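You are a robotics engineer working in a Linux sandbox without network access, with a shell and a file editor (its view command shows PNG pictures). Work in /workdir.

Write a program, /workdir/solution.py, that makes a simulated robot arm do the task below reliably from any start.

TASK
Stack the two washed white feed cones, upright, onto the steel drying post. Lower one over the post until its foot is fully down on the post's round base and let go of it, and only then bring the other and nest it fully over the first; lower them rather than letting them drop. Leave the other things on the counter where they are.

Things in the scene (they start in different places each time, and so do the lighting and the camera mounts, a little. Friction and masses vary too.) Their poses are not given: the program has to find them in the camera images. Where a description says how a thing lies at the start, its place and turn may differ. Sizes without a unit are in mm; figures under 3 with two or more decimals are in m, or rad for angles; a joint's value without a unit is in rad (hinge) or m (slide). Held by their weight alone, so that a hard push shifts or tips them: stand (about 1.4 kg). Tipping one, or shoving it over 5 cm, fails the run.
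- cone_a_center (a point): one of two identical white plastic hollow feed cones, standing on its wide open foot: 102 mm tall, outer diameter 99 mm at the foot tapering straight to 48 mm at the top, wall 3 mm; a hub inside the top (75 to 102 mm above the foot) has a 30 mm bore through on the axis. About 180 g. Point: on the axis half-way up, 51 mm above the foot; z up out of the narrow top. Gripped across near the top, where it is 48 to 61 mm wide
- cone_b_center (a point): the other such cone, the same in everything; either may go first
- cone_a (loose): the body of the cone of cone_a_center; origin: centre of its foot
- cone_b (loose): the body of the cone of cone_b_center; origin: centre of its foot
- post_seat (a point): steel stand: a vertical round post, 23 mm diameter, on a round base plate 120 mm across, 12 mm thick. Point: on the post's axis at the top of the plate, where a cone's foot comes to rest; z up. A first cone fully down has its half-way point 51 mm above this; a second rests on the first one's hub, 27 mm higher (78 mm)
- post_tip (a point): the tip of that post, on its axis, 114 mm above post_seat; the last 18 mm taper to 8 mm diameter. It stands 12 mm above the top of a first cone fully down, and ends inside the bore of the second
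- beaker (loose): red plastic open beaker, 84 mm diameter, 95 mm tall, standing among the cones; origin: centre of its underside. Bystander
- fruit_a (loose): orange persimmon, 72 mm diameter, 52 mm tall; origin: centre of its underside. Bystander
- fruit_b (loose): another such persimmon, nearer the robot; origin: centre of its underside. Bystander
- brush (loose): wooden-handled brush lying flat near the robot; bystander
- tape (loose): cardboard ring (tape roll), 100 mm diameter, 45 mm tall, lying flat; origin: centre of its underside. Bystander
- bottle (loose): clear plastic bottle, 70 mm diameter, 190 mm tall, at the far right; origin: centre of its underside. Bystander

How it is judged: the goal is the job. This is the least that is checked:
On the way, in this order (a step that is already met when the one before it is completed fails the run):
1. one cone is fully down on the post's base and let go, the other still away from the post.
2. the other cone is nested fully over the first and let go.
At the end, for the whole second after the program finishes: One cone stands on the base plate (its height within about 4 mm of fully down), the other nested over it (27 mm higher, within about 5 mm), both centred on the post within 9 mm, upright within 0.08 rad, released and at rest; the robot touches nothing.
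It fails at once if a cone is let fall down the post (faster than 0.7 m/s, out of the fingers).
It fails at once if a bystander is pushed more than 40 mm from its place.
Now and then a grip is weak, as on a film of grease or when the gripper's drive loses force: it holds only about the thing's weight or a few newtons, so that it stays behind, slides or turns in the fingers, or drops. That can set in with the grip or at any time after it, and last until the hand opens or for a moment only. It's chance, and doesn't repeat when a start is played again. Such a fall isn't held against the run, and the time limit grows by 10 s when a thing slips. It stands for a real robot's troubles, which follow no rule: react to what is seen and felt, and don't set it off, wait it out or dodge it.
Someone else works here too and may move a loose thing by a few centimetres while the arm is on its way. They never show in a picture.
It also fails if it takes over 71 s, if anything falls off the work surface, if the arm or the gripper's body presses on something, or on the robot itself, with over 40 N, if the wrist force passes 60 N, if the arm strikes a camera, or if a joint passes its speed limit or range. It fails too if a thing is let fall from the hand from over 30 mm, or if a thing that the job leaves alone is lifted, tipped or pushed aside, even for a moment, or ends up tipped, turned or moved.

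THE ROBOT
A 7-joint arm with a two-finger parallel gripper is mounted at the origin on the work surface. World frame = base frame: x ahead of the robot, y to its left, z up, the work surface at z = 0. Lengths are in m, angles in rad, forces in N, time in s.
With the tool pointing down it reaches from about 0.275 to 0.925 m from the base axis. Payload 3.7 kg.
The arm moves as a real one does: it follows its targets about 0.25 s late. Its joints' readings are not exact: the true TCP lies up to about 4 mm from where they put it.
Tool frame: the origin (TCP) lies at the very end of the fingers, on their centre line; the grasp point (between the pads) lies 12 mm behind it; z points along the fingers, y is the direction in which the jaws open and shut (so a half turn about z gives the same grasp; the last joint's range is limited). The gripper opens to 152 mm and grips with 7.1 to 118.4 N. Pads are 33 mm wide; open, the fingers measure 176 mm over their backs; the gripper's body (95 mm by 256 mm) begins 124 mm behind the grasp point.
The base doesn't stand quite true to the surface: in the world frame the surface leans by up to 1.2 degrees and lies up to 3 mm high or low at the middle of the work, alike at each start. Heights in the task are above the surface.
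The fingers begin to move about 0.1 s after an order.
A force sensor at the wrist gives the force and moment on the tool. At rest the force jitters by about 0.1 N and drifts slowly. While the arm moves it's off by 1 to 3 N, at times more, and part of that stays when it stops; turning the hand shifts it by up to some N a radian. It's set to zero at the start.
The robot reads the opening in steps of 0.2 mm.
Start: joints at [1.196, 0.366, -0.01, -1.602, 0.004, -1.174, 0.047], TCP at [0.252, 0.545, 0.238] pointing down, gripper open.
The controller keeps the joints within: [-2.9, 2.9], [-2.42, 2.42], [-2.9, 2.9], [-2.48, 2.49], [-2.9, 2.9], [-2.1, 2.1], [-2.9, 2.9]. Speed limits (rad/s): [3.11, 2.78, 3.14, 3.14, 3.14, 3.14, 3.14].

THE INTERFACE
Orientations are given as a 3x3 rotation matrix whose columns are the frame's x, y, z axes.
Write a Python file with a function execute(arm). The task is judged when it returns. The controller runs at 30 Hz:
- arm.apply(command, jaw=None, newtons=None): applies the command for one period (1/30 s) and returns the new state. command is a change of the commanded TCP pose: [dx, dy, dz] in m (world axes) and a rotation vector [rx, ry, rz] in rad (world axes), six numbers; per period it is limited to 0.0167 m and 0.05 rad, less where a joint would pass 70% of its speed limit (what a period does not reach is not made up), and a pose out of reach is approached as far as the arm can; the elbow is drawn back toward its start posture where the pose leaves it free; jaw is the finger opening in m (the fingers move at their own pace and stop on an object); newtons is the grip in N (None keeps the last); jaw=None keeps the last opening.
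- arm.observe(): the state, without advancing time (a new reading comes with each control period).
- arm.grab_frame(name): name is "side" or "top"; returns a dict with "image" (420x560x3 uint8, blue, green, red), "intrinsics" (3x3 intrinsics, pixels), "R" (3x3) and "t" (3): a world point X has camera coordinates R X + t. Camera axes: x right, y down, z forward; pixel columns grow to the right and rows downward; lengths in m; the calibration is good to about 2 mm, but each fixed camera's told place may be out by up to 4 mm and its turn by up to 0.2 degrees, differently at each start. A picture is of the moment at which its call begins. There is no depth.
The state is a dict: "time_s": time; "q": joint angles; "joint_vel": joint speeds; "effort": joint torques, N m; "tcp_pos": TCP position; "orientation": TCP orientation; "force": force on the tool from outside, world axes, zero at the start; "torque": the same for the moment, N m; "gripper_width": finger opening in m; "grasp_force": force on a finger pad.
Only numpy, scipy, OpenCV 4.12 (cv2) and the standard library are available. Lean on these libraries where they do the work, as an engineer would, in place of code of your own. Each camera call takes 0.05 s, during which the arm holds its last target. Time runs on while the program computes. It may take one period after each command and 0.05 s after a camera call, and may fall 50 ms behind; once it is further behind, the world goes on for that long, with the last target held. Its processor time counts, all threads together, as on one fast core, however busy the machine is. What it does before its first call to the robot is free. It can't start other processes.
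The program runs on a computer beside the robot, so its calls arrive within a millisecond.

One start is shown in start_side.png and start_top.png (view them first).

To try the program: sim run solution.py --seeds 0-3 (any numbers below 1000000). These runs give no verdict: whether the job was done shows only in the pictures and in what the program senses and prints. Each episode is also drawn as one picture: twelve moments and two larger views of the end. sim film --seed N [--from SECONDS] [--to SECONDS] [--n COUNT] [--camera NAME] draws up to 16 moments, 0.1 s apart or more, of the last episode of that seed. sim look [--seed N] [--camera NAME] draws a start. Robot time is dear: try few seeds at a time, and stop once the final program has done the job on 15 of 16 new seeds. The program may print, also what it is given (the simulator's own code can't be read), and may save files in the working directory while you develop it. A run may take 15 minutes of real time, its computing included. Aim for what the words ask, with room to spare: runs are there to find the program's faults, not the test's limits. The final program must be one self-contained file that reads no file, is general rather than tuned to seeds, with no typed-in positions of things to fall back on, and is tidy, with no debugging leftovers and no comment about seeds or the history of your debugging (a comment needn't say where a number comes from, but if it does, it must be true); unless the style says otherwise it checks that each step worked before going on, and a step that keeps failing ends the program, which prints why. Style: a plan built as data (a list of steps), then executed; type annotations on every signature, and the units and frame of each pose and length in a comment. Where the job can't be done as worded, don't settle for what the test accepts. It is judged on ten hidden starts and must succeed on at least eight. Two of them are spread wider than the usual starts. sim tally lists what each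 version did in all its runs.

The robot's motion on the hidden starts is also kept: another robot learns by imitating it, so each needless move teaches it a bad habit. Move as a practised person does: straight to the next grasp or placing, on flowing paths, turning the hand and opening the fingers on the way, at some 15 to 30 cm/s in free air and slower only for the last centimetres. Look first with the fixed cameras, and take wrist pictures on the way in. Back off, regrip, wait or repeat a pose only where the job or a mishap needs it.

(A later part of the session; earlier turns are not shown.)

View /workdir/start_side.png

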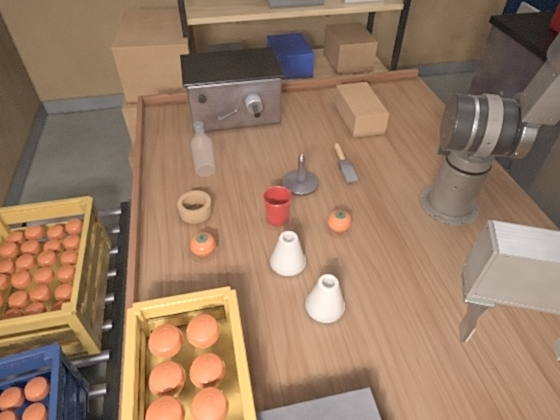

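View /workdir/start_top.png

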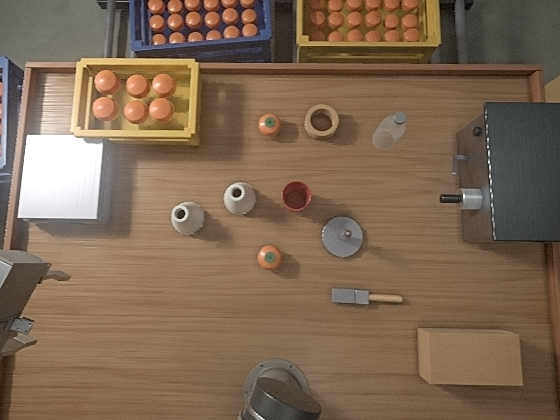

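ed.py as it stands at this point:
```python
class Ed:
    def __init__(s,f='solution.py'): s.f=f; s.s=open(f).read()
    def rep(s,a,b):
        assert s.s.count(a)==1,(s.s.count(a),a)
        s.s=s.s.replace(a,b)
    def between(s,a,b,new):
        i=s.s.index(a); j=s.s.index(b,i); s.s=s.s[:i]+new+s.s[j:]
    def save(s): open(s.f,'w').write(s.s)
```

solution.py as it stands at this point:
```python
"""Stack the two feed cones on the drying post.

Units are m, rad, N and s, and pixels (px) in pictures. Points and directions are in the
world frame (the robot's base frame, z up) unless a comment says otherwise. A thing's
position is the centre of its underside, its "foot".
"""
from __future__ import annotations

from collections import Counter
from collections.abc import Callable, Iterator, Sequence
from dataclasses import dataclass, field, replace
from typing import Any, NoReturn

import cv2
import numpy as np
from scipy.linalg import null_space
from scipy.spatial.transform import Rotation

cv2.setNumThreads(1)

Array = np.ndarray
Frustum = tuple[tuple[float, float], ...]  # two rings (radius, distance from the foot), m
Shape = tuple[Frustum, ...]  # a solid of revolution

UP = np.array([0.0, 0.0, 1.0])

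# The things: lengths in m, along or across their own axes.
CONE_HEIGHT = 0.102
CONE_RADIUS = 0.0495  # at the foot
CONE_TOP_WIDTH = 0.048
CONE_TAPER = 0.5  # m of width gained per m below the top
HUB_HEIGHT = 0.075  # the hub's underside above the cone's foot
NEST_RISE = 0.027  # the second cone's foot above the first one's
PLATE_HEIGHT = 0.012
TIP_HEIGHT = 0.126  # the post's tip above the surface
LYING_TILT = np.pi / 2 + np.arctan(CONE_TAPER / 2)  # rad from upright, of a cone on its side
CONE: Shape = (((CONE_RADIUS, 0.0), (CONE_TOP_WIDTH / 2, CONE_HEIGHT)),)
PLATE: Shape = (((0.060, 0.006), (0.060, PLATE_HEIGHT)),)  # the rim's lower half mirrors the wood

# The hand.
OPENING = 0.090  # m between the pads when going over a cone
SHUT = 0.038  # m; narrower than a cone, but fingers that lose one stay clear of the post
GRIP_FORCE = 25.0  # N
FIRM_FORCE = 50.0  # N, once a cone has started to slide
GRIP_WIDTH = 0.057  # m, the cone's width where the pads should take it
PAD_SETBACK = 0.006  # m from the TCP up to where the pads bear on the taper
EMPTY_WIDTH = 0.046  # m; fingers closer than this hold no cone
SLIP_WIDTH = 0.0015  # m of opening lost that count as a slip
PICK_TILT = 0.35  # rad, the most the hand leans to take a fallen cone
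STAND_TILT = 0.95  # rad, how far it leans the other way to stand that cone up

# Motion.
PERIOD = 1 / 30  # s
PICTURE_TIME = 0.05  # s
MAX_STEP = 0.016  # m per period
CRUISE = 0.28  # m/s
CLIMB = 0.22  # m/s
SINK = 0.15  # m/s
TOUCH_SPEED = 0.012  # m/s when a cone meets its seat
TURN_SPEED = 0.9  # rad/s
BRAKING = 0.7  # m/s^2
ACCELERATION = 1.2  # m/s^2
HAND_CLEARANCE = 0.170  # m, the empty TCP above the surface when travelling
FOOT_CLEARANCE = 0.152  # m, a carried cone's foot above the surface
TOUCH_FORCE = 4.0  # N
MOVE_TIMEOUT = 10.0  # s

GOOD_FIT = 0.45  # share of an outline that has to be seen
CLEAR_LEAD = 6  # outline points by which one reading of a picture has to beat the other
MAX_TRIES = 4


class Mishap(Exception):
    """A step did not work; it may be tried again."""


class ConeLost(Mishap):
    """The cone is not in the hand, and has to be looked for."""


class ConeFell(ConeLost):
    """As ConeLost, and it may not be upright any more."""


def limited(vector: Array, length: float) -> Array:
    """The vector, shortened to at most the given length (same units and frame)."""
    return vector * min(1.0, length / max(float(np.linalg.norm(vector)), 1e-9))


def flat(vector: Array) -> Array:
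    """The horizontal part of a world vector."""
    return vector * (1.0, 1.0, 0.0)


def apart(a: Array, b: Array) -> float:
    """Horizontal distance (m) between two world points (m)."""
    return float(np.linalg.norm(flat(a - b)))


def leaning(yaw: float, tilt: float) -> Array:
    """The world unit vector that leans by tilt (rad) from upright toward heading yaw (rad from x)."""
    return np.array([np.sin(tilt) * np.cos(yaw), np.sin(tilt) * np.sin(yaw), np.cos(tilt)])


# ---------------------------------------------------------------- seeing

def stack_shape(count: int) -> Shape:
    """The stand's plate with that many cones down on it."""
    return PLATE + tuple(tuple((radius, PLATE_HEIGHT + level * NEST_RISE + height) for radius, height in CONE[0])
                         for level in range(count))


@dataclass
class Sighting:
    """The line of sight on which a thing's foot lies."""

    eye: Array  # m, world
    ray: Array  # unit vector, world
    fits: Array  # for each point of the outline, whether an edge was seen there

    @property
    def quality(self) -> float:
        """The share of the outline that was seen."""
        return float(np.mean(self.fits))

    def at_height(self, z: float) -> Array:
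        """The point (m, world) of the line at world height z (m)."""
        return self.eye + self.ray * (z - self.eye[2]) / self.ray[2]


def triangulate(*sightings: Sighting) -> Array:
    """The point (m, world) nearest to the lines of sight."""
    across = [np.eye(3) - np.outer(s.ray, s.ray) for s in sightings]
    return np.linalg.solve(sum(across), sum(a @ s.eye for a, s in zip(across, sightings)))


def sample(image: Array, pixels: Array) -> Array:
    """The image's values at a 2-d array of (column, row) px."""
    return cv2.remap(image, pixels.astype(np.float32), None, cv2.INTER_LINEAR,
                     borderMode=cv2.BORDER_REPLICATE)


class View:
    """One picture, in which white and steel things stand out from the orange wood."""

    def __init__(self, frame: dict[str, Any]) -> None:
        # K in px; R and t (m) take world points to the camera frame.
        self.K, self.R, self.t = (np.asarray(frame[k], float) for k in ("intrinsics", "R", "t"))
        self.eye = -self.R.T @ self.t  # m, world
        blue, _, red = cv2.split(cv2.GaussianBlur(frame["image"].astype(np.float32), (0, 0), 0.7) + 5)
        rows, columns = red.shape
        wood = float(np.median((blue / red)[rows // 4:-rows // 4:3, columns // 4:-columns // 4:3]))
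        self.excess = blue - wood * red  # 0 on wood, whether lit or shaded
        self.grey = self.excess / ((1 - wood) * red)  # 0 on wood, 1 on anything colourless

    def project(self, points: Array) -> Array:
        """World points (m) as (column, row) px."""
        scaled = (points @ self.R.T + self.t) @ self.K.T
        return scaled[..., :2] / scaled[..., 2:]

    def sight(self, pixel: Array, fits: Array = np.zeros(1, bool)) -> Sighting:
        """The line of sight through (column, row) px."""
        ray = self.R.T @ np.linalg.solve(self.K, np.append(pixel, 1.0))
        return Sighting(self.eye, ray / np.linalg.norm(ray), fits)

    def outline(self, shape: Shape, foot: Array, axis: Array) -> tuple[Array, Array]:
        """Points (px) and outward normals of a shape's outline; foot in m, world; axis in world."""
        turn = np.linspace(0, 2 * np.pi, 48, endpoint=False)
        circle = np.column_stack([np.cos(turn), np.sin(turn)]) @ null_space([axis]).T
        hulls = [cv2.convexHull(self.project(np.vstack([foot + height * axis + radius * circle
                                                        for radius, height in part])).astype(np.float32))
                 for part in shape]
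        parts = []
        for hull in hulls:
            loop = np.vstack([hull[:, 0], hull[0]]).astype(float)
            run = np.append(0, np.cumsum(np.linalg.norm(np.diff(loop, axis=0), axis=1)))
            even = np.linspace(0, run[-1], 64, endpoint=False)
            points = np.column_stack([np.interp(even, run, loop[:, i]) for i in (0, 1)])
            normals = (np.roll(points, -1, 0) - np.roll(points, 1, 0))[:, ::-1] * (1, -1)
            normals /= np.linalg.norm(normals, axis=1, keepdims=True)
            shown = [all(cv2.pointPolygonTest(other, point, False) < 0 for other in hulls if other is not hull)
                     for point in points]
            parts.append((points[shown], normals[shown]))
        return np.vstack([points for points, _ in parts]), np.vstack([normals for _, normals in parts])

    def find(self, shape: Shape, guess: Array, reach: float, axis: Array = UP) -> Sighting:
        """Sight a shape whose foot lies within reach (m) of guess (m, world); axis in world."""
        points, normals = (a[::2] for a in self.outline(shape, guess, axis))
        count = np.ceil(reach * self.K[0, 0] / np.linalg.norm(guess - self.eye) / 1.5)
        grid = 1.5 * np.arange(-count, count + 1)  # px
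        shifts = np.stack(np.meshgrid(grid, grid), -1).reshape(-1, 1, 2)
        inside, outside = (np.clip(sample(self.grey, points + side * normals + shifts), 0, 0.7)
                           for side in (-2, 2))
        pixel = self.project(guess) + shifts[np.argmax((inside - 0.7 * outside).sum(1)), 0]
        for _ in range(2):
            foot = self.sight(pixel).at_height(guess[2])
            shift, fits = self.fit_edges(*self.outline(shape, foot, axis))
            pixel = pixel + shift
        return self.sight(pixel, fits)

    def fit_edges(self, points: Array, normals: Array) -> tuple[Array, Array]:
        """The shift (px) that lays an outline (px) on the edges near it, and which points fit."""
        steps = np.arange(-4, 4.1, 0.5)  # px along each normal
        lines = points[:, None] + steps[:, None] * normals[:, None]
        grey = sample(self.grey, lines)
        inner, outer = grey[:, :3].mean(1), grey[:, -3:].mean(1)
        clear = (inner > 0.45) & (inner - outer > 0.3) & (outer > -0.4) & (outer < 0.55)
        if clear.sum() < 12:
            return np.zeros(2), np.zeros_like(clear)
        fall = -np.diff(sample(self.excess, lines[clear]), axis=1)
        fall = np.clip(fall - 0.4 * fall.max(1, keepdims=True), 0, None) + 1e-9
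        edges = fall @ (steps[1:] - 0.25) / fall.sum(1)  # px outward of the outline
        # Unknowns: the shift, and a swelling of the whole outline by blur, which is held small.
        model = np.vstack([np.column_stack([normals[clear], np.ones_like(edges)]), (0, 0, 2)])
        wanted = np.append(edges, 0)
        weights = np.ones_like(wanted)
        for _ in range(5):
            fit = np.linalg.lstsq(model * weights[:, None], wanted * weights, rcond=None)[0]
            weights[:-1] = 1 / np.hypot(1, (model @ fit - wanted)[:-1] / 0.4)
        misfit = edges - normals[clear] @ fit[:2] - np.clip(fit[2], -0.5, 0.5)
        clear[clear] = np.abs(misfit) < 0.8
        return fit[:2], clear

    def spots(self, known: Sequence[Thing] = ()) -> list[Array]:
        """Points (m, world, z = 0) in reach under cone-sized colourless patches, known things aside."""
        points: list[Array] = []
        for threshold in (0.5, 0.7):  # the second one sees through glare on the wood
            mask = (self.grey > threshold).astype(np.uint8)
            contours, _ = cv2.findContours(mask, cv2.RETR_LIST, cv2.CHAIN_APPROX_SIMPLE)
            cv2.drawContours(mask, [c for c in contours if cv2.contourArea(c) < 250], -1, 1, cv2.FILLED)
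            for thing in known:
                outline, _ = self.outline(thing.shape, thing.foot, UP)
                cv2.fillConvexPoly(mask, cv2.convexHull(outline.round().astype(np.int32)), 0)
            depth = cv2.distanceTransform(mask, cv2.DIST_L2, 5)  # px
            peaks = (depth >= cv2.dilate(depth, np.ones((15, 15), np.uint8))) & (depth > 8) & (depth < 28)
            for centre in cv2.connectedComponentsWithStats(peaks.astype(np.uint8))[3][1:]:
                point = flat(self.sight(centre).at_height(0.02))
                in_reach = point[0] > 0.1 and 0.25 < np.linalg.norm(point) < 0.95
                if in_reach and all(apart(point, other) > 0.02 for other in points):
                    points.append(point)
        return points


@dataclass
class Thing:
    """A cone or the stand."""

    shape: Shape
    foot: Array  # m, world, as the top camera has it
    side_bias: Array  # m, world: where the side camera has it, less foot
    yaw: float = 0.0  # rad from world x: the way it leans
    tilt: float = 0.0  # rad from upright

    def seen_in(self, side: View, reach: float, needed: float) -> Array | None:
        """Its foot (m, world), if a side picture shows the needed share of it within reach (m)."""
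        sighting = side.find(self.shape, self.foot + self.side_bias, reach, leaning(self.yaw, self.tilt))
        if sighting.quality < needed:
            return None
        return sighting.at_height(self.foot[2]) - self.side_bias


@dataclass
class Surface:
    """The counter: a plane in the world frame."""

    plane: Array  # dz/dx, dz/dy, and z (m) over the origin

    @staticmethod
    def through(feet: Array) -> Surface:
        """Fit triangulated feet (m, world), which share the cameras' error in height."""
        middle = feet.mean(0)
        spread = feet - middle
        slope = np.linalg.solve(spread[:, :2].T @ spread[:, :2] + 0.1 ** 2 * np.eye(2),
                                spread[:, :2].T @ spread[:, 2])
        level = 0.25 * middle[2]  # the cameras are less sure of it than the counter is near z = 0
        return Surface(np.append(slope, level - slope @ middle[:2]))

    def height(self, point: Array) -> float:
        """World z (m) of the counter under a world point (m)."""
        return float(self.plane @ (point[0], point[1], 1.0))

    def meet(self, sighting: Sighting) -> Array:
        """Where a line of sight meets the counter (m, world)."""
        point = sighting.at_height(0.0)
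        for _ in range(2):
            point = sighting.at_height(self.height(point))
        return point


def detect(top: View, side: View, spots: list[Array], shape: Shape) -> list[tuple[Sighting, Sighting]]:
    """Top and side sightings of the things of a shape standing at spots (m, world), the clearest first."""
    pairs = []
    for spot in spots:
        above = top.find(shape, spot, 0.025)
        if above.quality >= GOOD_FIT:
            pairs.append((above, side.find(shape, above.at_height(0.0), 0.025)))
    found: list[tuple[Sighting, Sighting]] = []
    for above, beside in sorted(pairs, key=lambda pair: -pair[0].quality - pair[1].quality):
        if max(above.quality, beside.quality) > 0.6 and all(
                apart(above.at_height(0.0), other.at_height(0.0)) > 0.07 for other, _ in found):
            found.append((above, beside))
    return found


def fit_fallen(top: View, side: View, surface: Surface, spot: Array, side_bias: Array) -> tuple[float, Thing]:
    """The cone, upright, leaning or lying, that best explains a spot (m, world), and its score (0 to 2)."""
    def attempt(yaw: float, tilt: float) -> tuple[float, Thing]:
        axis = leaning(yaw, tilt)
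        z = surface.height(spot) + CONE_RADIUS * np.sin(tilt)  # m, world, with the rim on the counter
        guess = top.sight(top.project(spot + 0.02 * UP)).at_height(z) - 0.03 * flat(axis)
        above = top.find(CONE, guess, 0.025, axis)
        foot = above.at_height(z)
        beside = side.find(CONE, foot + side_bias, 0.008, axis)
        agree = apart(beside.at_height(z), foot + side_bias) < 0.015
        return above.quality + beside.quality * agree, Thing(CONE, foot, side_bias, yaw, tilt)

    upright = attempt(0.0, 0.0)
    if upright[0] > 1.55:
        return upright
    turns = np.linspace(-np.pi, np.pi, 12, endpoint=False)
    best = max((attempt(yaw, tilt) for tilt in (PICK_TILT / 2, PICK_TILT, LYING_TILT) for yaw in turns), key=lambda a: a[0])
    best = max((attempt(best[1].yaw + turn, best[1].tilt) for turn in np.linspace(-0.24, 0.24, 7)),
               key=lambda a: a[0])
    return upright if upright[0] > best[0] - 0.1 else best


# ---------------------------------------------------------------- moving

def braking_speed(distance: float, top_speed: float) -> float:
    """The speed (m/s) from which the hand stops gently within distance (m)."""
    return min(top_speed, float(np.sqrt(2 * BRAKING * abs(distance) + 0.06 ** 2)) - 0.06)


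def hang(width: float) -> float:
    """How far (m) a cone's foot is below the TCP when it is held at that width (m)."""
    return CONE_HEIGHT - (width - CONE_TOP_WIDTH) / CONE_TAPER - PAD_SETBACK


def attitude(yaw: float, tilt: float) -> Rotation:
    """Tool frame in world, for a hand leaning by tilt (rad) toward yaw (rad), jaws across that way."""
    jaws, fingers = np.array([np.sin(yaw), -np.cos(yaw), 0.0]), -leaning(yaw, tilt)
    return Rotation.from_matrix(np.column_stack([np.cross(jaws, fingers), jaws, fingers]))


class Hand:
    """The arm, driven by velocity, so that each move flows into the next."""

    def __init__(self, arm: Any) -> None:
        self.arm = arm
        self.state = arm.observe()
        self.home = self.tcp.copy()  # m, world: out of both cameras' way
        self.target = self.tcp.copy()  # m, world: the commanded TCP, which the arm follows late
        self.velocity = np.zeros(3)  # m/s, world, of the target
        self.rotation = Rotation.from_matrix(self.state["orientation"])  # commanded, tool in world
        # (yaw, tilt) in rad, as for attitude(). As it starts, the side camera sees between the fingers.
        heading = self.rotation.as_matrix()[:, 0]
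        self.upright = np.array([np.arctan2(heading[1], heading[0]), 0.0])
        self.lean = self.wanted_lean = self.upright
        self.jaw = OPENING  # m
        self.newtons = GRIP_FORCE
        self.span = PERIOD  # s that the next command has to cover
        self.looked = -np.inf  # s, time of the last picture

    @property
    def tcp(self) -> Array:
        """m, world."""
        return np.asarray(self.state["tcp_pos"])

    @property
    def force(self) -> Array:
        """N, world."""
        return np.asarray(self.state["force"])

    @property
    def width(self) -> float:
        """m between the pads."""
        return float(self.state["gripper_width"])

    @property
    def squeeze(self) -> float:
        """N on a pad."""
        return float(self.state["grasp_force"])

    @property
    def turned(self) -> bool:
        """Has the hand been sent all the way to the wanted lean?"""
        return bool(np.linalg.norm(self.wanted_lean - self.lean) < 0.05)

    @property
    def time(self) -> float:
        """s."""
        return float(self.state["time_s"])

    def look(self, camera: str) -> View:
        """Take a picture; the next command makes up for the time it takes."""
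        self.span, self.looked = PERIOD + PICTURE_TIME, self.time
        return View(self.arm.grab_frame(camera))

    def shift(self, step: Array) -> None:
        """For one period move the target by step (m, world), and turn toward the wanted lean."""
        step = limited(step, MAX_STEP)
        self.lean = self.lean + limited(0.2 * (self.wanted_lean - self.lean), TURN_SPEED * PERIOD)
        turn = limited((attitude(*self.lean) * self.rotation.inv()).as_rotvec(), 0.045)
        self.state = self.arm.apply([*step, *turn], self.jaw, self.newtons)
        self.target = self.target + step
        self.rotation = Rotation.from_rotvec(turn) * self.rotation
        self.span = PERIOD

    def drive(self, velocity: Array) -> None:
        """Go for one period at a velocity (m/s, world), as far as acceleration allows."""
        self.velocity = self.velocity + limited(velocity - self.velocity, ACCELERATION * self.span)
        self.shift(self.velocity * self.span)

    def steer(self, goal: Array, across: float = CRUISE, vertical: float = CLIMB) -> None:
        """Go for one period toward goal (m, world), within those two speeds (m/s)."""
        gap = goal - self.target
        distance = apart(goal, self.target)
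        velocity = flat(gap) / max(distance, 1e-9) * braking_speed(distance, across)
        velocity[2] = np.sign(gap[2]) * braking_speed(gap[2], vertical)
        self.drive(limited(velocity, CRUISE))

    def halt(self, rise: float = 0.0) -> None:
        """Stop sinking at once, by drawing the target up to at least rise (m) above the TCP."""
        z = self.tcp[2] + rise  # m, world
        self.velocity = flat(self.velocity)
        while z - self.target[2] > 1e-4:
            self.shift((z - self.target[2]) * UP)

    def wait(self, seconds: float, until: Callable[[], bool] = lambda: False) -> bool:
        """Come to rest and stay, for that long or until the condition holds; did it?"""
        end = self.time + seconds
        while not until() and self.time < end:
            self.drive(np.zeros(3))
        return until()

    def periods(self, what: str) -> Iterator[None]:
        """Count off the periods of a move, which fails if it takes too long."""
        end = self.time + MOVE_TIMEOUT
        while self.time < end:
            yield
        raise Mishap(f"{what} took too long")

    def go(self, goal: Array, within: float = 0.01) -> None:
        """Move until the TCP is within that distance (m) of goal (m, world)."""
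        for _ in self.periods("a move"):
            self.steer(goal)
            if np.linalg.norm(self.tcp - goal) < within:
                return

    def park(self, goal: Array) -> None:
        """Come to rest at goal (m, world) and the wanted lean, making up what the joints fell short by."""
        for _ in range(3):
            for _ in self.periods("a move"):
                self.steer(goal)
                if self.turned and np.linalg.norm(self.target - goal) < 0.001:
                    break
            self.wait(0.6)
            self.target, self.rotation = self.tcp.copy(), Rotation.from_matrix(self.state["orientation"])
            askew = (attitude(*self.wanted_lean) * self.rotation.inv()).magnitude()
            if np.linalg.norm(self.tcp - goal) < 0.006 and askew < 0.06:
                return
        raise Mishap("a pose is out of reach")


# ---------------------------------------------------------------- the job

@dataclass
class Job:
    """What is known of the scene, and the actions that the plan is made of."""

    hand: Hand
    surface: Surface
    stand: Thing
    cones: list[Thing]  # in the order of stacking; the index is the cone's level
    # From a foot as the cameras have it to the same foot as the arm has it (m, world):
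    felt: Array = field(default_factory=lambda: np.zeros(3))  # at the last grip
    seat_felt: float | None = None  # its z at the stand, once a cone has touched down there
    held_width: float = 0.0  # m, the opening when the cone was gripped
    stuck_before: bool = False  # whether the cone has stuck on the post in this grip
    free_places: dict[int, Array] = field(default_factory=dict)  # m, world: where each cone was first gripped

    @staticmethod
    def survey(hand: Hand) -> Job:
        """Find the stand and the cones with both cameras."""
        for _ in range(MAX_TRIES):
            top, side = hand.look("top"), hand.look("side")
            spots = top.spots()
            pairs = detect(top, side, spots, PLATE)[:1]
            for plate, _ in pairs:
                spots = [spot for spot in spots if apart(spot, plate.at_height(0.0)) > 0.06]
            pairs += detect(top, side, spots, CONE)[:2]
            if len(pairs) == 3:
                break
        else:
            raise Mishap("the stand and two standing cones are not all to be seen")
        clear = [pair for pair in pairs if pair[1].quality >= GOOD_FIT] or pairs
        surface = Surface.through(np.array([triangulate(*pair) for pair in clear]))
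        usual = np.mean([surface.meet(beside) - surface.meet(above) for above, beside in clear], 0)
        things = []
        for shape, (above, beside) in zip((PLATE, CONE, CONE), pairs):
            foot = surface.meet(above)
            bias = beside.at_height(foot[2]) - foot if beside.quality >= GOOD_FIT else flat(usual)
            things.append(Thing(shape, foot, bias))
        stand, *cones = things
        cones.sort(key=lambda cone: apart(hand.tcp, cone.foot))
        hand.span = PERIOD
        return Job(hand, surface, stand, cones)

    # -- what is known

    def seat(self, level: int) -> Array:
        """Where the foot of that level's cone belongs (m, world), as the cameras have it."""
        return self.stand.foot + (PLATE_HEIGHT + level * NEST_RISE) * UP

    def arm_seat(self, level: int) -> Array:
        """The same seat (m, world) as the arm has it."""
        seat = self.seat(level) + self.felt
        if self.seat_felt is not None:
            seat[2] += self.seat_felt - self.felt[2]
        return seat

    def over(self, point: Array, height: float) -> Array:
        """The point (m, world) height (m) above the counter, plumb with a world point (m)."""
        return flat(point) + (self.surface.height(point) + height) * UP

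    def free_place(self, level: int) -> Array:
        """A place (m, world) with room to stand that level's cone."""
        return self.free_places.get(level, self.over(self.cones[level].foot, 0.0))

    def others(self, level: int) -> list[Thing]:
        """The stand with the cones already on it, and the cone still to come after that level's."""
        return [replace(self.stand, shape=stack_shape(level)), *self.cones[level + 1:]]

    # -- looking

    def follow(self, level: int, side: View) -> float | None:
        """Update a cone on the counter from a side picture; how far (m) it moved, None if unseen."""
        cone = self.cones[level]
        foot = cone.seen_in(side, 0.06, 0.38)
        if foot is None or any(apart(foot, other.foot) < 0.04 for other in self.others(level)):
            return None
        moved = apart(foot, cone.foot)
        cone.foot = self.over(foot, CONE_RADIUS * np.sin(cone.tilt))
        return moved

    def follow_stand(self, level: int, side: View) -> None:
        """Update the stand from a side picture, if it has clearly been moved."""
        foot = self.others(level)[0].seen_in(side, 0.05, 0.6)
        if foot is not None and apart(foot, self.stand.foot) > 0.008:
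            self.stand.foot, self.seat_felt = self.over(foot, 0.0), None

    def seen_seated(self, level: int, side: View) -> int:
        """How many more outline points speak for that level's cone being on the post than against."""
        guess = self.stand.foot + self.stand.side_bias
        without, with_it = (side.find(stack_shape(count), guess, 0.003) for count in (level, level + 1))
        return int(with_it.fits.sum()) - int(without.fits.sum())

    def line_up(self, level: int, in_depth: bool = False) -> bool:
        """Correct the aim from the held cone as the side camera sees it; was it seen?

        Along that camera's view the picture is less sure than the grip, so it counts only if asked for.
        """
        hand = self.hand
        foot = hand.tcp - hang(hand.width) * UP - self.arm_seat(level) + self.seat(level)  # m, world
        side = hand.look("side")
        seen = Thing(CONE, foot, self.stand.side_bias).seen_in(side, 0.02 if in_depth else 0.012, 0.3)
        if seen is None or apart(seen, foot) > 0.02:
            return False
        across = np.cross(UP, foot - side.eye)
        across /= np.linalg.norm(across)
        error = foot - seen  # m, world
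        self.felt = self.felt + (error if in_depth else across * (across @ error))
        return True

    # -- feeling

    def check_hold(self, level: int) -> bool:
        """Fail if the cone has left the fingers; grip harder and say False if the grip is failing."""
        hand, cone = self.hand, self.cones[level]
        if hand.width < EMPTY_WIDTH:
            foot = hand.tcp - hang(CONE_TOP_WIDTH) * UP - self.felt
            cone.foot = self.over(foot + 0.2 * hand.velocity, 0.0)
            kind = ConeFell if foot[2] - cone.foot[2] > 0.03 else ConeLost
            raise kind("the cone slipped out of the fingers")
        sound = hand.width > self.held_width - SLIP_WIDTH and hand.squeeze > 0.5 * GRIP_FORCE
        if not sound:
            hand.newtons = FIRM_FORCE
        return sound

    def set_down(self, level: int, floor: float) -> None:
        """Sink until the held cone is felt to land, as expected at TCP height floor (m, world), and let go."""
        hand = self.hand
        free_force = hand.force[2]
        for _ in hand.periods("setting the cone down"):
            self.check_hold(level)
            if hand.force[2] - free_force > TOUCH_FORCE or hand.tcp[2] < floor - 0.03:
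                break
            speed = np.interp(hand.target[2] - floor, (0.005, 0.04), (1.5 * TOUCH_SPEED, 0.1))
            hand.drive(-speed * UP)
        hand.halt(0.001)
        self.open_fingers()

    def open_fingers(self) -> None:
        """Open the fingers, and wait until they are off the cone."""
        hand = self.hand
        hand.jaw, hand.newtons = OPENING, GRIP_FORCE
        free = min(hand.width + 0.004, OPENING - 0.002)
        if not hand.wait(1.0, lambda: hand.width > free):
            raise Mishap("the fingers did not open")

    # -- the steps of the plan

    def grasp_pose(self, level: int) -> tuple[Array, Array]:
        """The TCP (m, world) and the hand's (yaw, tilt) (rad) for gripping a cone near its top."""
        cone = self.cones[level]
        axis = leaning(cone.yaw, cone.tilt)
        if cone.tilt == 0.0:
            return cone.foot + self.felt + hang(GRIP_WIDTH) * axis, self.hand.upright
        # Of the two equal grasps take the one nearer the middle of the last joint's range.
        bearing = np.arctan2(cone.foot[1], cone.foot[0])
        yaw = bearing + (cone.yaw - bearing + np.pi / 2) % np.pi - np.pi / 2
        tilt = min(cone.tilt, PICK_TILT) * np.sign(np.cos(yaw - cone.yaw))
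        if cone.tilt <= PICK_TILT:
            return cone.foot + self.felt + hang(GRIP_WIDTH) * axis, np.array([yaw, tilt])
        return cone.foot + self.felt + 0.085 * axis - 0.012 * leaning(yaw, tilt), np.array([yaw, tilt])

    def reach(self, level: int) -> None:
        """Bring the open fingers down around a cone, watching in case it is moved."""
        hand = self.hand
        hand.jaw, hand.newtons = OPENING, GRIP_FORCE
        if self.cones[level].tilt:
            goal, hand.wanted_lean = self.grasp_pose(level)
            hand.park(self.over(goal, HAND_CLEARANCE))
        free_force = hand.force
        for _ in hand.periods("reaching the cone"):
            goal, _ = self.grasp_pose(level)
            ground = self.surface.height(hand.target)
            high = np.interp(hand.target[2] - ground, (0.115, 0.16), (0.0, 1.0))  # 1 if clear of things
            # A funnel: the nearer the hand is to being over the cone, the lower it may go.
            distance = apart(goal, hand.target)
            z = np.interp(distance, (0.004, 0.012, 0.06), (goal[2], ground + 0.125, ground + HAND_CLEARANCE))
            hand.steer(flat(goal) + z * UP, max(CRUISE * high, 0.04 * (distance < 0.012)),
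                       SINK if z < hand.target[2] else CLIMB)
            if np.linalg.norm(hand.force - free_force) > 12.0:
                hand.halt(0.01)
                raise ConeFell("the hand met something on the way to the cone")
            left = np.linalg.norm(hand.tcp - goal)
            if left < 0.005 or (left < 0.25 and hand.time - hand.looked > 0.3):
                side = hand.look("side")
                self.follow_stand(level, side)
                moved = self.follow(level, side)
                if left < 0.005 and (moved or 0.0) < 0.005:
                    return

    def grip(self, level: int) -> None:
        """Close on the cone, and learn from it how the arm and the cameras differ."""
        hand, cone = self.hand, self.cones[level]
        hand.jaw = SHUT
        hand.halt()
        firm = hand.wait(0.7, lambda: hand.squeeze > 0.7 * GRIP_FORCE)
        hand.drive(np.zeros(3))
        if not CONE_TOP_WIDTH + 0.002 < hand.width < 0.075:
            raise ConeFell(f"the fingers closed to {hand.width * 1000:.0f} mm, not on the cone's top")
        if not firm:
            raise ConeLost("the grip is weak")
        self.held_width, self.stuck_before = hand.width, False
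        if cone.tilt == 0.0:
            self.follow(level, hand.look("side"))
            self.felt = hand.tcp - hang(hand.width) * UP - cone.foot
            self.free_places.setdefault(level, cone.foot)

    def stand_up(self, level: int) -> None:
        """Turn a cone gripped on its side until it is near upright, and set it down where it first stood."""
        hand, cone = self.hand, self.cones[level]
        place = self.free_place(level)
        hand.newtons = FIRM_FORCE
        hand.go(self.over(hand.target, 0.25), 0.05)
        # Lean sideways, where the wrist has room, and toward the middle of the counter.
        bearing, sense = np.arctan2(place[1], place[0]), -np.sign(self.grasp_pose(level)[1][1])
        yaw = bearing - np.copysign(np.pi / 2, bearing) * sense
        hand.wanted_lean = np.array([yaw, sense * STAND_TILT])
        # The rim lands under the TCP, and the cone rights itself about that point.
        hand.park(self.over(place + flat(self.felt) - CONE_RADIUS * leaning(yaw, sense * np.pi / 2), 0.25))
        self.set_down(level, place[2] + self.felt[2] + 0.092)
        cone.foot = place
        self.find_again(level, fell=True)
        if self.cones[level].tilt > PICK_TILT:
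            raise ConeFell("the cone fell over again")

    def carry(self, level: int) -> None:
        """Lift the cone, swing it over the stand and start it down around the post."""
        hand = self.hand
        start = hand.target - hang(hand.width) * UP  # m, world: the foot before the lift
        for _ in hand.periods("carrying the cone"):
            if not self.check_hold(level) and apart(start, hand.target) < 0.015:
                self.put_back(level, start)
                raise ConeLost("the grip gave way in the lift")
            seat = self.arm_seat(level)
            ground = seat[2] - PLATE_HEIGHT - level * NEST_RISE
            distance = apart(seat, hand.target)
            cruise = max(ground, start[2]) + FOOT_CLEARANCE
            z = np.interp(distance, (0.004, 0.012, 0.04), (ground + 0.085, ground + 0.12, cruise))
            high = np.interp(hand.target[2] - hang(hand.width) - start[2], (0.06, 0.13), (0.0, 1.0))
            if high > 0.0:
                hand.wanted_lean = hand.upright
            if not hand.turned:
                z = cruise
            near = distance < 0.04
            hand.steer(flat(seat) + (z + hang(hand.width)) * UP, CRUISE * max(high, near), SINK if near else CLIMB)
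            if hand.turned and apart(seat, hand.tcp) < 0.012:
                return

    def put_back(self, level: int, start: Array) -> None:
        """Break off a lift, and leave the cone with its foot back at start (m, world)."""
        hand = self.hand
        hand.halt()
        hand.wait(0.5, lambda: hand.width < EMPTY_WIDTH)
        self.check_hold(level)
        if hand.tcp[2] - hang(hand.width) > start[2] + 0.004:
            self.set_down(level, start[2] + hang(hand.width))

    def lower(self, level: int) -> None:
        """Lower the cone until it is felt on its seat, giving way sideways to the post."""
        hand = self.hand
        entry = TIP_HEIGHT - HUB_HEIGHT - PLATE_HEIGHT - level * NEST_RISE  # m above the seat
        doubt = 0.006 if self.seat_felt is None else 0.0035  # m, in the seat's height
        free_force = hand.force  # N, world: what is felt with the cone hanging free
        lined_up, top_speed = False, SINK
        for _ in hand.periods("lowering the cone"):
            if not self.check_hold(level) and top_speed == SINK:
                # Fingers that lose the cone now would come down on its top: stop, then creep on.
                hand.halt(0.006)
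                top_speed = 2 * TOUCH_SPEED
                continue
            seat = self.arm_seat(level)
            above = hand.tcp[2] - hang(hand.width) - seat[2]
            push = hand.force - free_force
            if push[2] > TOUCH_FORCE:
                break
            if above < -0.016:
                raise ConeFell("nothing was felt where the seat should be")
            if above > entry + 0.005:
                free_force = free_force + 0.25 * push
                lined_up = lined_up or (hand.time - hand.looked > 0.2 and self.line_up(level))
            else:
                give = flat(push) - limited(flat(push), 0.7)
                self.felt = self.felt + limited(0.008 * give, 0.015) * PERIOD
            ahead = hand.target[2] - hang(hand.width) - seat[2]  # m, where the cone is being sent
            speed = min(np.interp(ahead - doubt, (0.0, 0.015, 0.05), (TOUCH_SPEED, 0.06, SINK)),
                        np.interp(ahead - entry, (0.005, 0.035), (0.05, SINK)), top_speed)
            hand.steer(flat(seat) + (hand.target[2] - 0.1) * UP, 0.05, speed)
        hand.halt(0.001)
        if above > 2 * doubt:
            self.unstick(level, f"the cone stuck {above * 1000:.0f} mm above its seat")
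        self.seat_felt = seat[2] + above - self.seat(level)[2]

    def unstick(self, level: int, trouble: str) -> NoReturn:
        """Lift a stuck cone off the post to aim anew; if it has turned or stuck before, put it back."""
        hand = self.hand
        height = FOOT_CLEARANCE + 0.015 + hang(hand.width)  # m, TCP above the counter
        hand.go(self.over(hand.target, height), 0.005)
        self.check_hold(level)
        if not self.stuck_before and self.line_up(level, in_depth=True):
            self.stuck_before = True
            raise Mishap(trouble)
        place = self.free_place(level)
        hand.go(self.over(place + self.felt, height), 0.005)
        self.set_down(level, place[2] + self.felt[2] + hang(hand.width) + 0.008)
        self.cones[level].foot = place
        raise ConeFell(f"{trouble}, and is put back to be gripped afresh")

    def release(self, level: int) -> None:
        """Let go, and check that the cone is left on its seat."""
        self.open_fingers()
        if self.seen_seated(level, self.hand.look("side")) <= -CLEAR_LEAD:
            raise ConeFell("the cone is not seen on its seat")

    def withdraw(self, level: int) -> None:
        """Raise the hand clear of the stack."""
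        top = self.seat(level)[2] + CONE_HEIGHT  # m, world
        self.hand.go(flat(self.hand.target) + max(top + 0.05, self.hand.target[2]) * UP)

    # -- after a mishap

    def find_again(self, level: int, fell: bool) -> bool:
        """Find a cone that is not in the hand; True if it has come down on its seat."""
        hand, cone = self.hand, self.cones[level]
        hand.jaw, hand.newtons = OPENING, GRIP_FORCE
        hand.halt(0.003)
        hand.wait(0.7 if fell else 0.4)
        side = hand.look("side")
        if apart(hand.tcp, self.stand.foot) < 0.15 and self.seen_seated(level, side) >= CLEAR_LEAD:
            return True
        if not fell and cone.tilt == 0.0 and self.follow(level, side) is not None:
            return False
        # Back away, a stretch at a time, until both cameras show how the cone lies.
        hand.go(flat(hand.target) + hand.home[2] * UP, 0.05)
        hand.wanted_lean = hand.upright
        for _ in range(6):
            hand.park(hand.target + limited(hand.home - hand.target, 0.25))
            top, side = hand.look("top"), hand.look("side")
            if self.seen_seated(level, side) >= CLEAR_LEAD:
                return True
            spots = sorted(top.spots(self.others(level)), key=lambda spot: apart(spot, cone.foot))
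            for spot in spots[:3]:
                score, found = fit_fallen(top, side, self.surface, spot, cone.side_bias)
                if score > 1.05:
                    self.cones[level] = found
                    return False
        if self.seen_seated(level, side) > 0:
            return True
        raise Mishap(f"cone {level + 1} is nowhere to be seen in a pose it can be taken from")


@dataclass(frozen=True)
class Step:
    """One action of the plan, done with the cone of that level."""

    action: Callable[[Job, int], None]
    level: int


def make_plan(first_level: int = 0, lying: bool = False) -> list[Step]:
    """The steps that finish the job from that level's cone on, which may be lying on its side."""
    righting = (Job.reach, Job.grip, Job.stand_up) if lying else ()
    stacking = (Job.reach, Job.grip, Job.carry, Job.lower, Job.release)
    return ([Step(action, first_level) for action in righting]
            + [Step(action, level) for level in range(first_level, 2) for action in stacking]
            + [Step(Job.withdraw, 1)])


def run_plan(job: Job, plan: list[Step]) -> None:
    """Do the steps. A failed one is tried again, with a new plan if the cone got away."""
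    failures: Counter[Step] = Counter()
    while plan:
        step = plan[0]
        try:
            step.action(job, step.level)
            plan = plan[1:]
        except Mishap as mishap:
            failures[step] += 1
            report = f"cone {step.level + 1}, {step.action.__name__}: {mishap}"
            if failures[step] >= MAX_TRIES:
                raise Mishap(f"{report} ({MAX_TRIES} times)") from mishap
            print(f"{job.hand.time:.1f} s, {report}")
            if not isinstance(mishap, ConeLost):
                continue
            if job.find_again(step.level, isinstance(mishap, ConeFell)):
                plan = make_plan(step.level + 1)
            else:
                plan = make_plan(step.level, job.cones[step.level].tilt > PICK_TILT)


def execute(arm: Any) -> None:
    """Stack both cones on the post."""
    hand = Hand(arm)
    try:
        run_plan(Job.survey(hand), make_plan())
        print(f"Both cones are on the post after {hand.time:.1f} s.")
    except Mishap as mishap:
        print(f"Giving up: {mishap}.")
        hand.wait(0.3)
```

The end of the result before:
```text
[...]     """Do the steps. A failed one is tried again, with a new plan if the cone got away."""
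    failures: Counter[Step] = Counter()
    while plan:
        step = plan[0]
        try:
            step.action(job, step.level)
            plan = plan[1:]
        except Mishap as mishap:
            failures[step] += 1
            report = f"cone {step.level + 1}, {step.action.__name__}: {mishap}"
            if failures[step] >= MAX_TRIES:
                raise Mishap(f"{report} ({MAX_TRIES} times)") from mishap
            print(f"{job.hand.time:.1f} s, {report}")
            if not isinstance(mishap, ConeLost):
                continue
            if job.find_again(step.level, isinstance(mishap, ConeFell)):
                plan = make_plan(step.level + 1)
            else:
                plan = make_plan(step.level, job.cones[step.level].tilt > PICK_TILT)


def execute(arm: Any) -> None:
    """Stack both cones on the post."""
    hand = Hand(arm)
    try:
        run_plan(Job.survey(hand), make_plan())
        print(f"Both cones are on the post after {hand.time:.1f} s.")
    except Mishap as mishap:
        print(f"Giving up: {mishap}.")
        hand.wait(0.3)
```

```bash
cd /workdir; python3 - <<'E'
from ed import Ed
e=Ed()
e.rep('''Units are m, rad, N and s, and pixels (px) in pictures. Points and directions are in the
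world frame (the robot's base frame, z up) unless a comment says otherwise. A thing's
position is the centre of its underside, its "foot".
''','''Both fixed cameras find the things by their outlines. The side camera then follows each cone
as the hand nears it, and lines it up over the post. The finger opening tells how far below
the hand the tapered cone hangs, and the wrist force tells when it is down.

All lengths are in m, angles in rad, forces in N and times in s; in pictures, pixels (px).
Points and directions are in the world frame (the robot's base frame, z up) unless a comment
says otherwise. A thing's position is the centre of its underside, its "foot".
''')
e.rep("# the rim's lower half mirrors the wood","# the part that stands out from the wood")
e.rep("# the second one sees through glare on the wood","# the higher one is for glare on the wood")
e.rep("GRIP_FORCE = 25.0  # N\nFIRM_FORCE = 50.0  # N, once a cone has started to slide","GRIP_FORCE = 25.0  # N\nFIRM_FORCE = 50.0  # N, for a cone that slides or is held crosswise")
e.rep("    def sight(self, pixel: Array, fits: Array = np.zeros(1, bool)) -> Sighting:","    def sight(self, pixel: Array, fits: Array | tuple[bool] = (False,)) -> Sighting:")
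e.rep("ray / np.linalg.norm(ray), fits)","ray / np.linalg.norm(ray), np.asarray(fits))")
e.rep('''        slope = np.linalg.solve(''','''        # The added term (m^2) keeps the plane level in a direction the feet do not spread in.
        slope = np.linalg.solve(''')
e.rep("# the cameras are less sure of it than the counter is near z = 0","# m, world; mostly the cameras' error, as the counter is near z = 0")
e.rep('''        return cone.foot + self.felt + 0.085 * axis - 0.012 * leaning(yaw, tilt), np.array([yaw, tilt])''',
'''        pads = cone.foot + self.felt + 0.085 * axis  # m, world: on the axis, near the narrow end
        return pads - 0.012 * leaning(yaw, tilt), np.array([yaw, tilt])''')
e.rep('''            goal, _ = self.grasp_pose(level)
            ground = self.surface.height(hand.target)
''','''            goal, _ = self.grasp_pose(level)  # m, world
            ground = self.surface.height(hand.target)  # m, world z
''')
e.rep("# A funnel: the nearer the hand is to being over the cone, the lower it may go.","# A funnel: the less the distance (m) from over the cone, the lower z (m, world) may be.")
e.rep("            left = np.linalg.norm(hand.tcp - goal)\n","            left = np.linalg.norm(hand.tcp - goal)  # m\n")
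e.rep('''        place = self.free_place(level)
        hand.newtons = FIRM_FORCE
        hand.go(self.over(hand.target, 0.25), 0.05)''','''        place = self.free_place(level)  # m, world
        aloft, landed = 0.25, 0.092  # m, TCP above the counter: for turning, and when the rim touches
        hand.newtons = FIRM_FORCE
        hand.go(self.over(hand.target, aloft), 0.05)''')
e.rep("sense * np.pi / 2), 0.25))","sense * np.pi / 2), aloft))")
e.rep("self.felt[2] + 0.092)","self.felt[2] + landed)")
e.between("            seat = self.arm_seat(level)\n            ground","            if high > 0.0",'''            seat = self.arm_seat(level)  # m, world
            ground = seat[2] - PLATE_HEIGHT - level * NEST_RISE  # m, world z of the counter there
            cruise = max(ground, start[2]) + FOOT_CLEARANCE  # m, world z of the foot
            # A funnel: the less the distance (m) from over the post, the lower the foot's z (m, world).
            distance = apart(seat, hand.target)
            z = np.interp(distance, (0.004, 0.012, 0.04), (ground + 0.085, ground + 0.12, cruise))
            lifted = hand.target[2] - hang(hand.width) - start[2]  # m
            high = np.interp(lifted, (0.06, 0.13), (0.0, 1.0))  # 1 if clear of its neighbours
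''')
e.rep('''            seat = self.arm_seat(level)
            above = hand.tcp[2] - hang(hand.width) - seat[2]
            push = hand.force - free_force
''','''            seat = self.arm_seat(level)  # m, world
            above = hand.tcp[2] - hang(hand.width) - seat[2]  # m, the foot above its seat
            push = hand.force - free_force  # N, world
''')
e.rep("# m above the seat\n","# m above the seat: hub meets tip\n")
e.rep("give = flat(push) - limited(flat(push), 0.7)\n","give = flat(push) - limited(flat(push), 0.7)  # N, world, beyond the sensor's noise\n")
e.rep("# m, where the cone is being sent","# m, the commanded foot above its seat")
e.rep("        place = self.free_place(level)\n        hand.go","        place = self.free_place(level)  # m, world\n        hand.go")
e.rep("            foot = hand.tcp - hang(CONE_TOP_WIDTH) * UP - self.felt\n            cone.foot = self.over(foot + 0.2 * hand.velocity, 0.0)","            foot = hand.tcp - hang(CONE_TOP_WIDTH) * UP - self.felt  # m, world, as it left\n            cone.foot = self.over(foot + 0.2 * hand.velocity, 0.0)  # after some 0.2 s of flight")
e.rep("free = min(hand.width + 0.004, OPENING - 0.002)","free = min(hand.width + 0.004, OPENING - 0.002)  # m of opening")
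e.rep("        free_force = hand.force[2]\n","        free_force = hand.force[2]  # N, world z\n")
e.rep("        free_force = hand.force\n","        free_force = hand.force  # N, world\n")
e.between("    def release","    # -- after a mishap",'''    def check_seated(self, level: int) -> None:
        """Fail if the side camera shows the stack without that level's cone."""
        if self.seen_seated(level, self.hand.look("side")) <= -CLEAR_LEAD:
            raise ConeFell("the cone is not seen on its seat")

    def release(self, level: int) -> None:
        """Let go, and check that the cone is left on its seat."""
        self.open_fingers()
        self.check_seated(level)

    def withdraw(self, level: int) -> None:
        """Raise the hand clear of the stack, and check that it stands."""
        top = self.seat(level)[2] + CONE_HEIGHT  # m, world z
        self.hand.go(flat(self.hand.target) + max(top + 0.05, self.hand.target[2]) * UP)
        self.check_seated(level)

''')
e.save()
E
sed -n 322,600p solution.py; awk 'length>120' solution.py; sim run solution.py --seeds 100-107
```

```text
    upright = attempt(0.0, 0.0)
    if upright[0] > 1.55:
        return upright
    turns = np.linspace(-np.pi, np.pi, 12, endpoint=False)
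    best = max((attempt(yaw, tilt) for tilt in (PICK_TILT / 2, PICK_TILT, LYING_TILT) for yaw in turns), key=lambda a: a[0])
    best = max((attempt(best[1].yaw + turn, best[1].tilt) for turn in np.linspace(-0.24, 0.24, 7)),
               key=lambda a: a[0])
    return upright if upright[0] > best[0] - 0.1 else best


# ---------------------------------------------------------------- moving

def braking_speed(distance: float, top_speed: float) -> float:
    """The speed (m/s) from which the hand stops gently within distance (m)."""
    return min(top_speed, float(np.sqrt(2 * BRAKING * abs(distance) + 0.06 ** 2)) - 0.06)


def hang(width: float) -> float:
    """How far (m) a cone's foot is below the TCP when it is held at that width (m)."""
    return CONE_HEIGHT - (width - CONE_TOP_WIDTH) / CONE_TAPER - PAD_SETBACK


def attitude(yaw: float, tilt: float) -> Rotation:
    """Tool frame in world, for a hand leaning by tilt (rad) toward yaw (rad), jaws across that way."""
    jaws, fingers = np.array([np.sin(yaw), -np.cos(yaw), 0.0]), -leaning(yaw, tilt)
    return Rotation.from_matrix(np.column_stack([np.cross(jaws, fingers), jaws, fingers]))


class Hand:
    """The arm, driven by velocity, so that each move flows into the next."""

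    def __init__(self, arm: Any) -> None:
        self.arm = arm
        self.state = arm.observe()
        self.home = self.tcp.copy()  # m, world: out of both cameras' way
        self.target = self.tcp.copy()  # m, world: the commanded TCP, which the arm follows late
        self.velocity = np.zeros(3)  # m/s, world, of the target
        self.rotation = Rotation.from_matrix(self.state["orientation"])  # commanded, tool in world
        # (yaw, tilt) in rad, as for attitude(). As it starts, the side camera sees between the fingers.
        heading = self.rotation.as_matrix()[:, 0]
        self.upright = np.array([np.arctan2(heading[1], heading[0]), 0.0])
        self.lean = self.wanted_lean = self.upright
        self.jaw = OPENING  # m
        self.newtons = GRIP_FORCE
        self.span = PERIOD  # s that the next command has to cover
        self.looked = -np.inf  # s, time of the last picture

    @property
    def tcp(self) -> Array:
        """m, world."""
        return np.asarray(self.state["tcp_pos"])

    @property
    def force(self) -> Array:
        """N, world."""
        return np.asarray(self.state["force"])

    @property
    def width(self) -> float:
        """m between the pads."""
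        return float(self.state["gripper_width"])

    @property
    def squeeze(self) -> float:
        """N on a pad."""
        return float(self.state["grasp_force"])

    @property
    def turned(self) -> bool:
        """Has the hand been sent all the way to the wanted lean?"""
        return bool(np.linalg.norm(self.wanted_lean - self.lean) < 0.05)

    @property
    def time(self) -> float:
        """s."""
        return float(self.state["time_s"])

    def look(self, camera: str) -> View:
        """Take a picture; the next command makes up for the time it takes."""
        self.span, self.looked = PERIOD + PICTURE_TIME, self.time
        return View(self.arm.grab_frame(camera))

    def shift(self, step: Array) -> None:
        """For one period move the target by step (m, world), and turn toward the wanted lean."""
        step = limited(step, MAX_STEP)
        self.lean = self.lean + limited(0.2 * (self.wanted_lean - self.lean), TURN_SPEED * PERIOD)
        turn = limited((attitude(*self.lean) * self.rotation.inv()).as_rotvec(), 0.045)
        self.state = self.arm.apply([*step, *turn], self.jaw, self.newtons)
        self.target = self.target + step
        self.rotation = Rotation.from_rotvec(turn) * self.rotation
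        self.span = PERIOD

    def drive(self, velocity: Array) -> None:
        """Go for one period at a velocity (m/s, world), as far as acceleration allows."""
        self.velocity = self.velocity + limited(velocity - self.velocity, ACCELERATION * self.span)
        self.shift(self.velocity * self.span)

    def steer(self, goal: Array, across: float = CRUISE, vertical: float = CLIMB) -> None:
        """Go for one period toward goal (m, world), within those two speeds (m/s)."""
        gap = goal - self.target
        distance = apart(goal, self.target)
        velocity = flat(gap) / max(distance, 1e-9) * braking_speed(distance, across)
        velocity[2] = np.sign(gap[2]) * braking_speed(gap[2], vertical)
        self.drive(limited(velocity, CRUISE))

    def halt(self, rise: float = 0.0) -> None:
        """Stop sinking at once, by drawing the target up to at least rise (m) above the TCP."""
        z = self.tcp[2] + rise  # m, world
        self.velocity = flat(self.velocity)
        while z - self.target[2] > 1e-4:
            self.shift((z - self.target[2]) * UP)

    def wait(self, seconds: float, until: Callable[[], bool] = lambda: False) -> bool:
        """Come to rest and stay, for that long or until the condition holds; did it?"""
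        end = self.time + seconds
        while not until() and self.time < end:
            self.drive(np.zeros(3))
        return until()

    def periods(self, what: str) -> Iterator[None]:
        """Count off the periods of a move, which fails if it takes too long."""
        end = self.time + MOVE_TIMEOUT
        while self.time < end:
            yield
        raise Mishap(f"{what} took too long")

    def go(self, goal: Array, within: float = 0.01) -> None:
        """Move until the TCP is within that distance (m) of goal (m, world)."""
        for _ in self.periods("a move"):
            self.steer(goal)
            if np.linalg.norm(self.tcp - goal) < within:
                return

    def park(self, goal: Array) -> None:
        """Come to rest at goal (m, world) and the wanted lean, making up what the joints fell short by."""
        for _ in range(3):
            for _ in self.periods("a move"):
                self.steer(goal)
                if self.turned and np.linalg.norm(self.target - goal) < 0.001:
                    break
            self.wait(0.6)
            self.target, self.rotation = self.tcp.copy(), Rotation.from_matrix(self.state["orientation"])
            askew = (attitude(*self.wanted_lean) * self.rotation.inv()).magnitude()
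            if np.linalg.norm(self.tcp - goal) < 0.006 and askew < 0.06:
                return
        raise Mishap("a pose is out of reach")


# ---------------------------------------------------------------- the job

@dataclass
class Job:
    """What is known of the scene, and the actions that the plan is made of."""

    hand: Hand
    surface: Surface
    stand: Thing
    cones: list[Thing]  # in the order of stacking; the index is the cone's level
    # From a foot as the cameras have it to the same foot as the arm has it (m, world):
    felt: Array = field(default_factory=lambda: np.zeros(3))  # at the last grip
    seat_felt: float | None = None  # its z at the stand, once a cone has touched down there
    held_width: float = 0.0  # m, the opening when the cone was gripped
    stuck_before: bool = False  # whether the cone has stuck on the post in this grip
    free_places: dict[int, Array] = field(default_factory=dict)  # m, world: where each cone was first gripped

    @staticmethod
    def survey(hand: Hand) -> Job:
        """Find the stand and the cones with both cameras."""
        for _ in range(MAX_TRIES):
            top, side = hand.look("top"), hand.look("side")
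            spots = top.spots()
            pairs = detect(top, side, spots, PLATE)[:1]
            for plate, _ in pairs:
                spots = [spot for spot in spots if apart(spot, plate.at_height(0.0)) > 0.06]
            pairs += detect(top, side, spots, CONE)[:2]
            if len(pairs) == 3:
                break
        else:
            raise Mishap("the stand and two standing cones are not all to be seen")
        clear = [pair for pair in pairs if pair[1].quality >= GOOD_FIT] or pairs
        surface = Surface.through(np.array([triangulate(*pair) for pair in clear]))
        usual = np.mean([surface.meet(beside) - surface.meet(above) for above, beside in clear], 0)
        things = []
        for shape, (above, beside) in zip((PLATE, CONE, CONE), pairs):
            foot = surface.meet(above)
            bias = beside.at_height(foot[2]) - foot if beside.quality >= GOOD_FIT else flat(usual)
            things.append(Thing(shape, foot, bias))
        stand, *cones = things
        cones.sort(key=lambda cone: apart(hand.tcp, cone.foot))
        hand.span = PERIOD
        return Job(hand, surface, stand, cones)

    # -- what is known

    def seat(self, level: int) -> Array:
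        """Where the foot of that level's cone belongs (m, world), as the cameras have it."""
        return self.stand.foot + (PLATE_HEIGHT + level * NEST_RISE) * UP

    def arm_seat(self, level: int) -> Array:
        """The same seat (m, world) as the arm has it."""
        seat = self.seat(level) + self.felt
        if self.seat_felt is not None:
            seat[2] += self.seat_felt - self.felt[2]
        return seat

    def over(self, point: Array, height: float) -> Array:
        """The point (m, world) height (m) above the counter, plumb with a world point (m)."""
        return flat(point) + (self.surface.height(point) + height) * UP

    def free_place(self, level: int) -> Array:
        """A place (m, world) with room to stand that level's cone."""
        return self.free_places.get(level, self.over(self.cones[level].foot, 0.0))

    def others(self, level: int) -> list[Thing]:
        """The stand with the cones already on it, and the cone still to come after that level's."""
        return [replace(self.stand, shape=stack_shape(level)), *self.cones[level + 1:]]

    # -- looking

    def follow(self, level: int, side: View) -> float | None:
        """Update a cone on the counter from a side picture; how far (m) it moved, None if unseen."""
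        cone = self.cones[level]
        foot = cone.seen_in(side, 0.06, 0.38)
        if foot is None or any(apart(foot, other.foot) < 0.04 for other in self.others(level)):
            return None
        moved = apart(foot, cone.foot)
        cone.foot = self.over(foot, CONE_RADIUS * np.sin(cone.tilt))
        return moved

    def follow_stand(self, level: int, side: View) -> None:
        """Update the stand from a side picture, if it has clearly been moved."""
        foot = self.others(level)[0].seen_in(side, 0.05, 0.6)
        if foot is not None and apart(foot, self.stand.foot) > 0.008:
            self.stand.foot, self.seat_felt = self.over(foot, 0.0), None

    def seen_seated(self, level: int, side: View) -> int:
        """How many more outline points speak for that level's cone being on the post than against."""
        guess = self.stand.foot + self.stand.side_bias
        without, with_it = (side.find(stack_shape(count), guess, 0.003) for count in (level, level + 1))
        return int(with_it.fits.sum()) - int(without.fits.sum())

    def line_up(self, level: int, in_depth: bool = False) -> bool:
        """Correct the aim from the held cone as the side camera sees it; was it seen?

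        Along that camera's view the picture is less sure than the grip, so it counts only if asked for.
        """
        hand = self.hand
        foot = hand.tcp - hang(hand.width) * UP - self.arm_seat(level) + self.seat(level)  # m, world
        side = hand.look("side")
        seen = Thing(CONE, foot, self.stand.side_bias).seen_in(side, 0.02 if in_depth else 0.012, 0.3)
        if seen is None or apart(seen, foot) > 0.02:
            return False
        across = np.cross(UP, foot - side.eye)
        across /= np.linalg.norm(across)
        error = foot - seen  # m, world
        self.felt = self.felt + (error if in_depth else across * (across @ error))
        return True

    # -- feeling

    def check_hold(self, level: int) -> bool:
        """Fail if the cone has left the fingers; grip harder and say False if the grip is failing."""
        hand, cone = self.hand, self.cones[level]
        if hand.width < EMPTY_WIDTH:
            foot = hand.tcp - hang(CONE_TOP_WIDTH) * UP - self.felt  # m, world, as it left
            cone.foot = self.over(foot + 0.2 * hand.velocity, 0.0)  # after some 0.2 s of flight
            kind = ConeFell if foot[2] - cone.foot[2] > 0.03 else ConeLost
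            raise kind("the cone slipped out of the fingers")
        sound = hand.width > self.held_width - SLIP_WIDTH and hand.squeeze > 0.5 * GRIP_FORCE
        if not sound:
            hand.newtons = FIRM_FORCE
        return sound

    def set_down(self, level: int, floor: float) -> None:
        """Sink until the held cone is felt to land, as expected at TCP height floor (m, world), and let go."""
        hand = self.hand
        free_force = hand.force[2]  # N, world z
        for _ in hand.periods("setting the cone down"):
            self.check_hold(level)
    best = max((attempt(yaw, tilt) for tilt in (PICK_TILT / 2, PICK_TILT, LYING_TILT) for yaw in turns), key=lambda a: a[0])
seed 100: ran (22.28 s)
  peaks (forces smoothed over 0.04 s; joint_speed as a share of its limit): {'wrist_N': 20.8, 'joint_speed': 0.2}
  printed:
    12.1 s, cone 2, carry: the cone slipped out of the fingers
    14.1 s, cone 2, carry: the cone slipped out of the fingers
    Both cones are on the post after 20.9 s.
seed 101: ran (17.18 s)
  peaks (forces smoothed over 0.04 s; joint_speed as a share of its limit): {'wrist_N': 16.82, 'joint_speed': 0.21}
  printed:
    Both cones are on the post after 15.8 s.
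seed 102: ran (20.12 s)
  peaks (forces smoothed over 0.04 s; joint_speed as a share of its limit): {'wrist_N': 27.96, 'joint_speed': 0.24}; upsets: ['cone_a was moved 26 mm at 11.4 s']
  printed:
    Both cones are on the post after 18.8 s.
seed 103: ran (15.15 s)
  peaks (forces smoothed over 0.04 s; joint_speed as a share of its limit): {'wrist_N': 11.87, 'joint_speed': 0.17}; upsets: ['cone_a was moved 18 mm at 1.5 s']
  printed:
    Both cones are on the post after 13.8 s.
seed 104: ran (16.38 s)
  peaks (forces smoothed over 0.04 s; joint_speed as a share of its limit): {'wrist_N': 11.63, 'joint_speed': 0.18}
  printed:
    Both cones are on the post after 15.0 s.
seed 105: ran (16.17 s)
  peaks (forces smoothed over 0.04 s; joint_speed as a share of its limit): {'wrist_N': 10.59, 'joint_speed': 0.17}; upsets: ['cone_a was moved 29 mm at 8.8 s']
  printed:
    Both cones are on the post after 14.8 s.
seed 106: ran (16.08 s)
  peaks (forces smoothed over 0.04 s; joint_speed as a share of its limit): {'wrist_N': 10.61, 'joint_speed': 0.16}
  printed:
    Both cones are on the post after 14.7 s.
seed 107: ran (18.12 s)
  peaks (forces smoothed over 0.04 s; joint_speed as a share of its limit): {'wrist_N': 19.83, 'joint_speed': 0.23}
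  printed:
    Both cones are on the post after 16.8 s.
seed 100 drawn, picture: /workdir/pics/film_46_100.png
seed 101 drawn, picture: /workdir/pics/film_46_101.png
seed 102 drawn, picture: /workdir/pics/film_46_102.png
seed 103 drawn, picture: /workdir/pics/film_46_103.png
seed 104 drawn, picture: /workdir/pics/film_46_104.png
seed 105 drawn, picture: /workdir/pics/film_46_105.png
seed 106 drawn, picture: /workdir/pics/film_46_106.png
seed 107 drawn, picture: /workdir/pics/film_46_107.png
8 run
```

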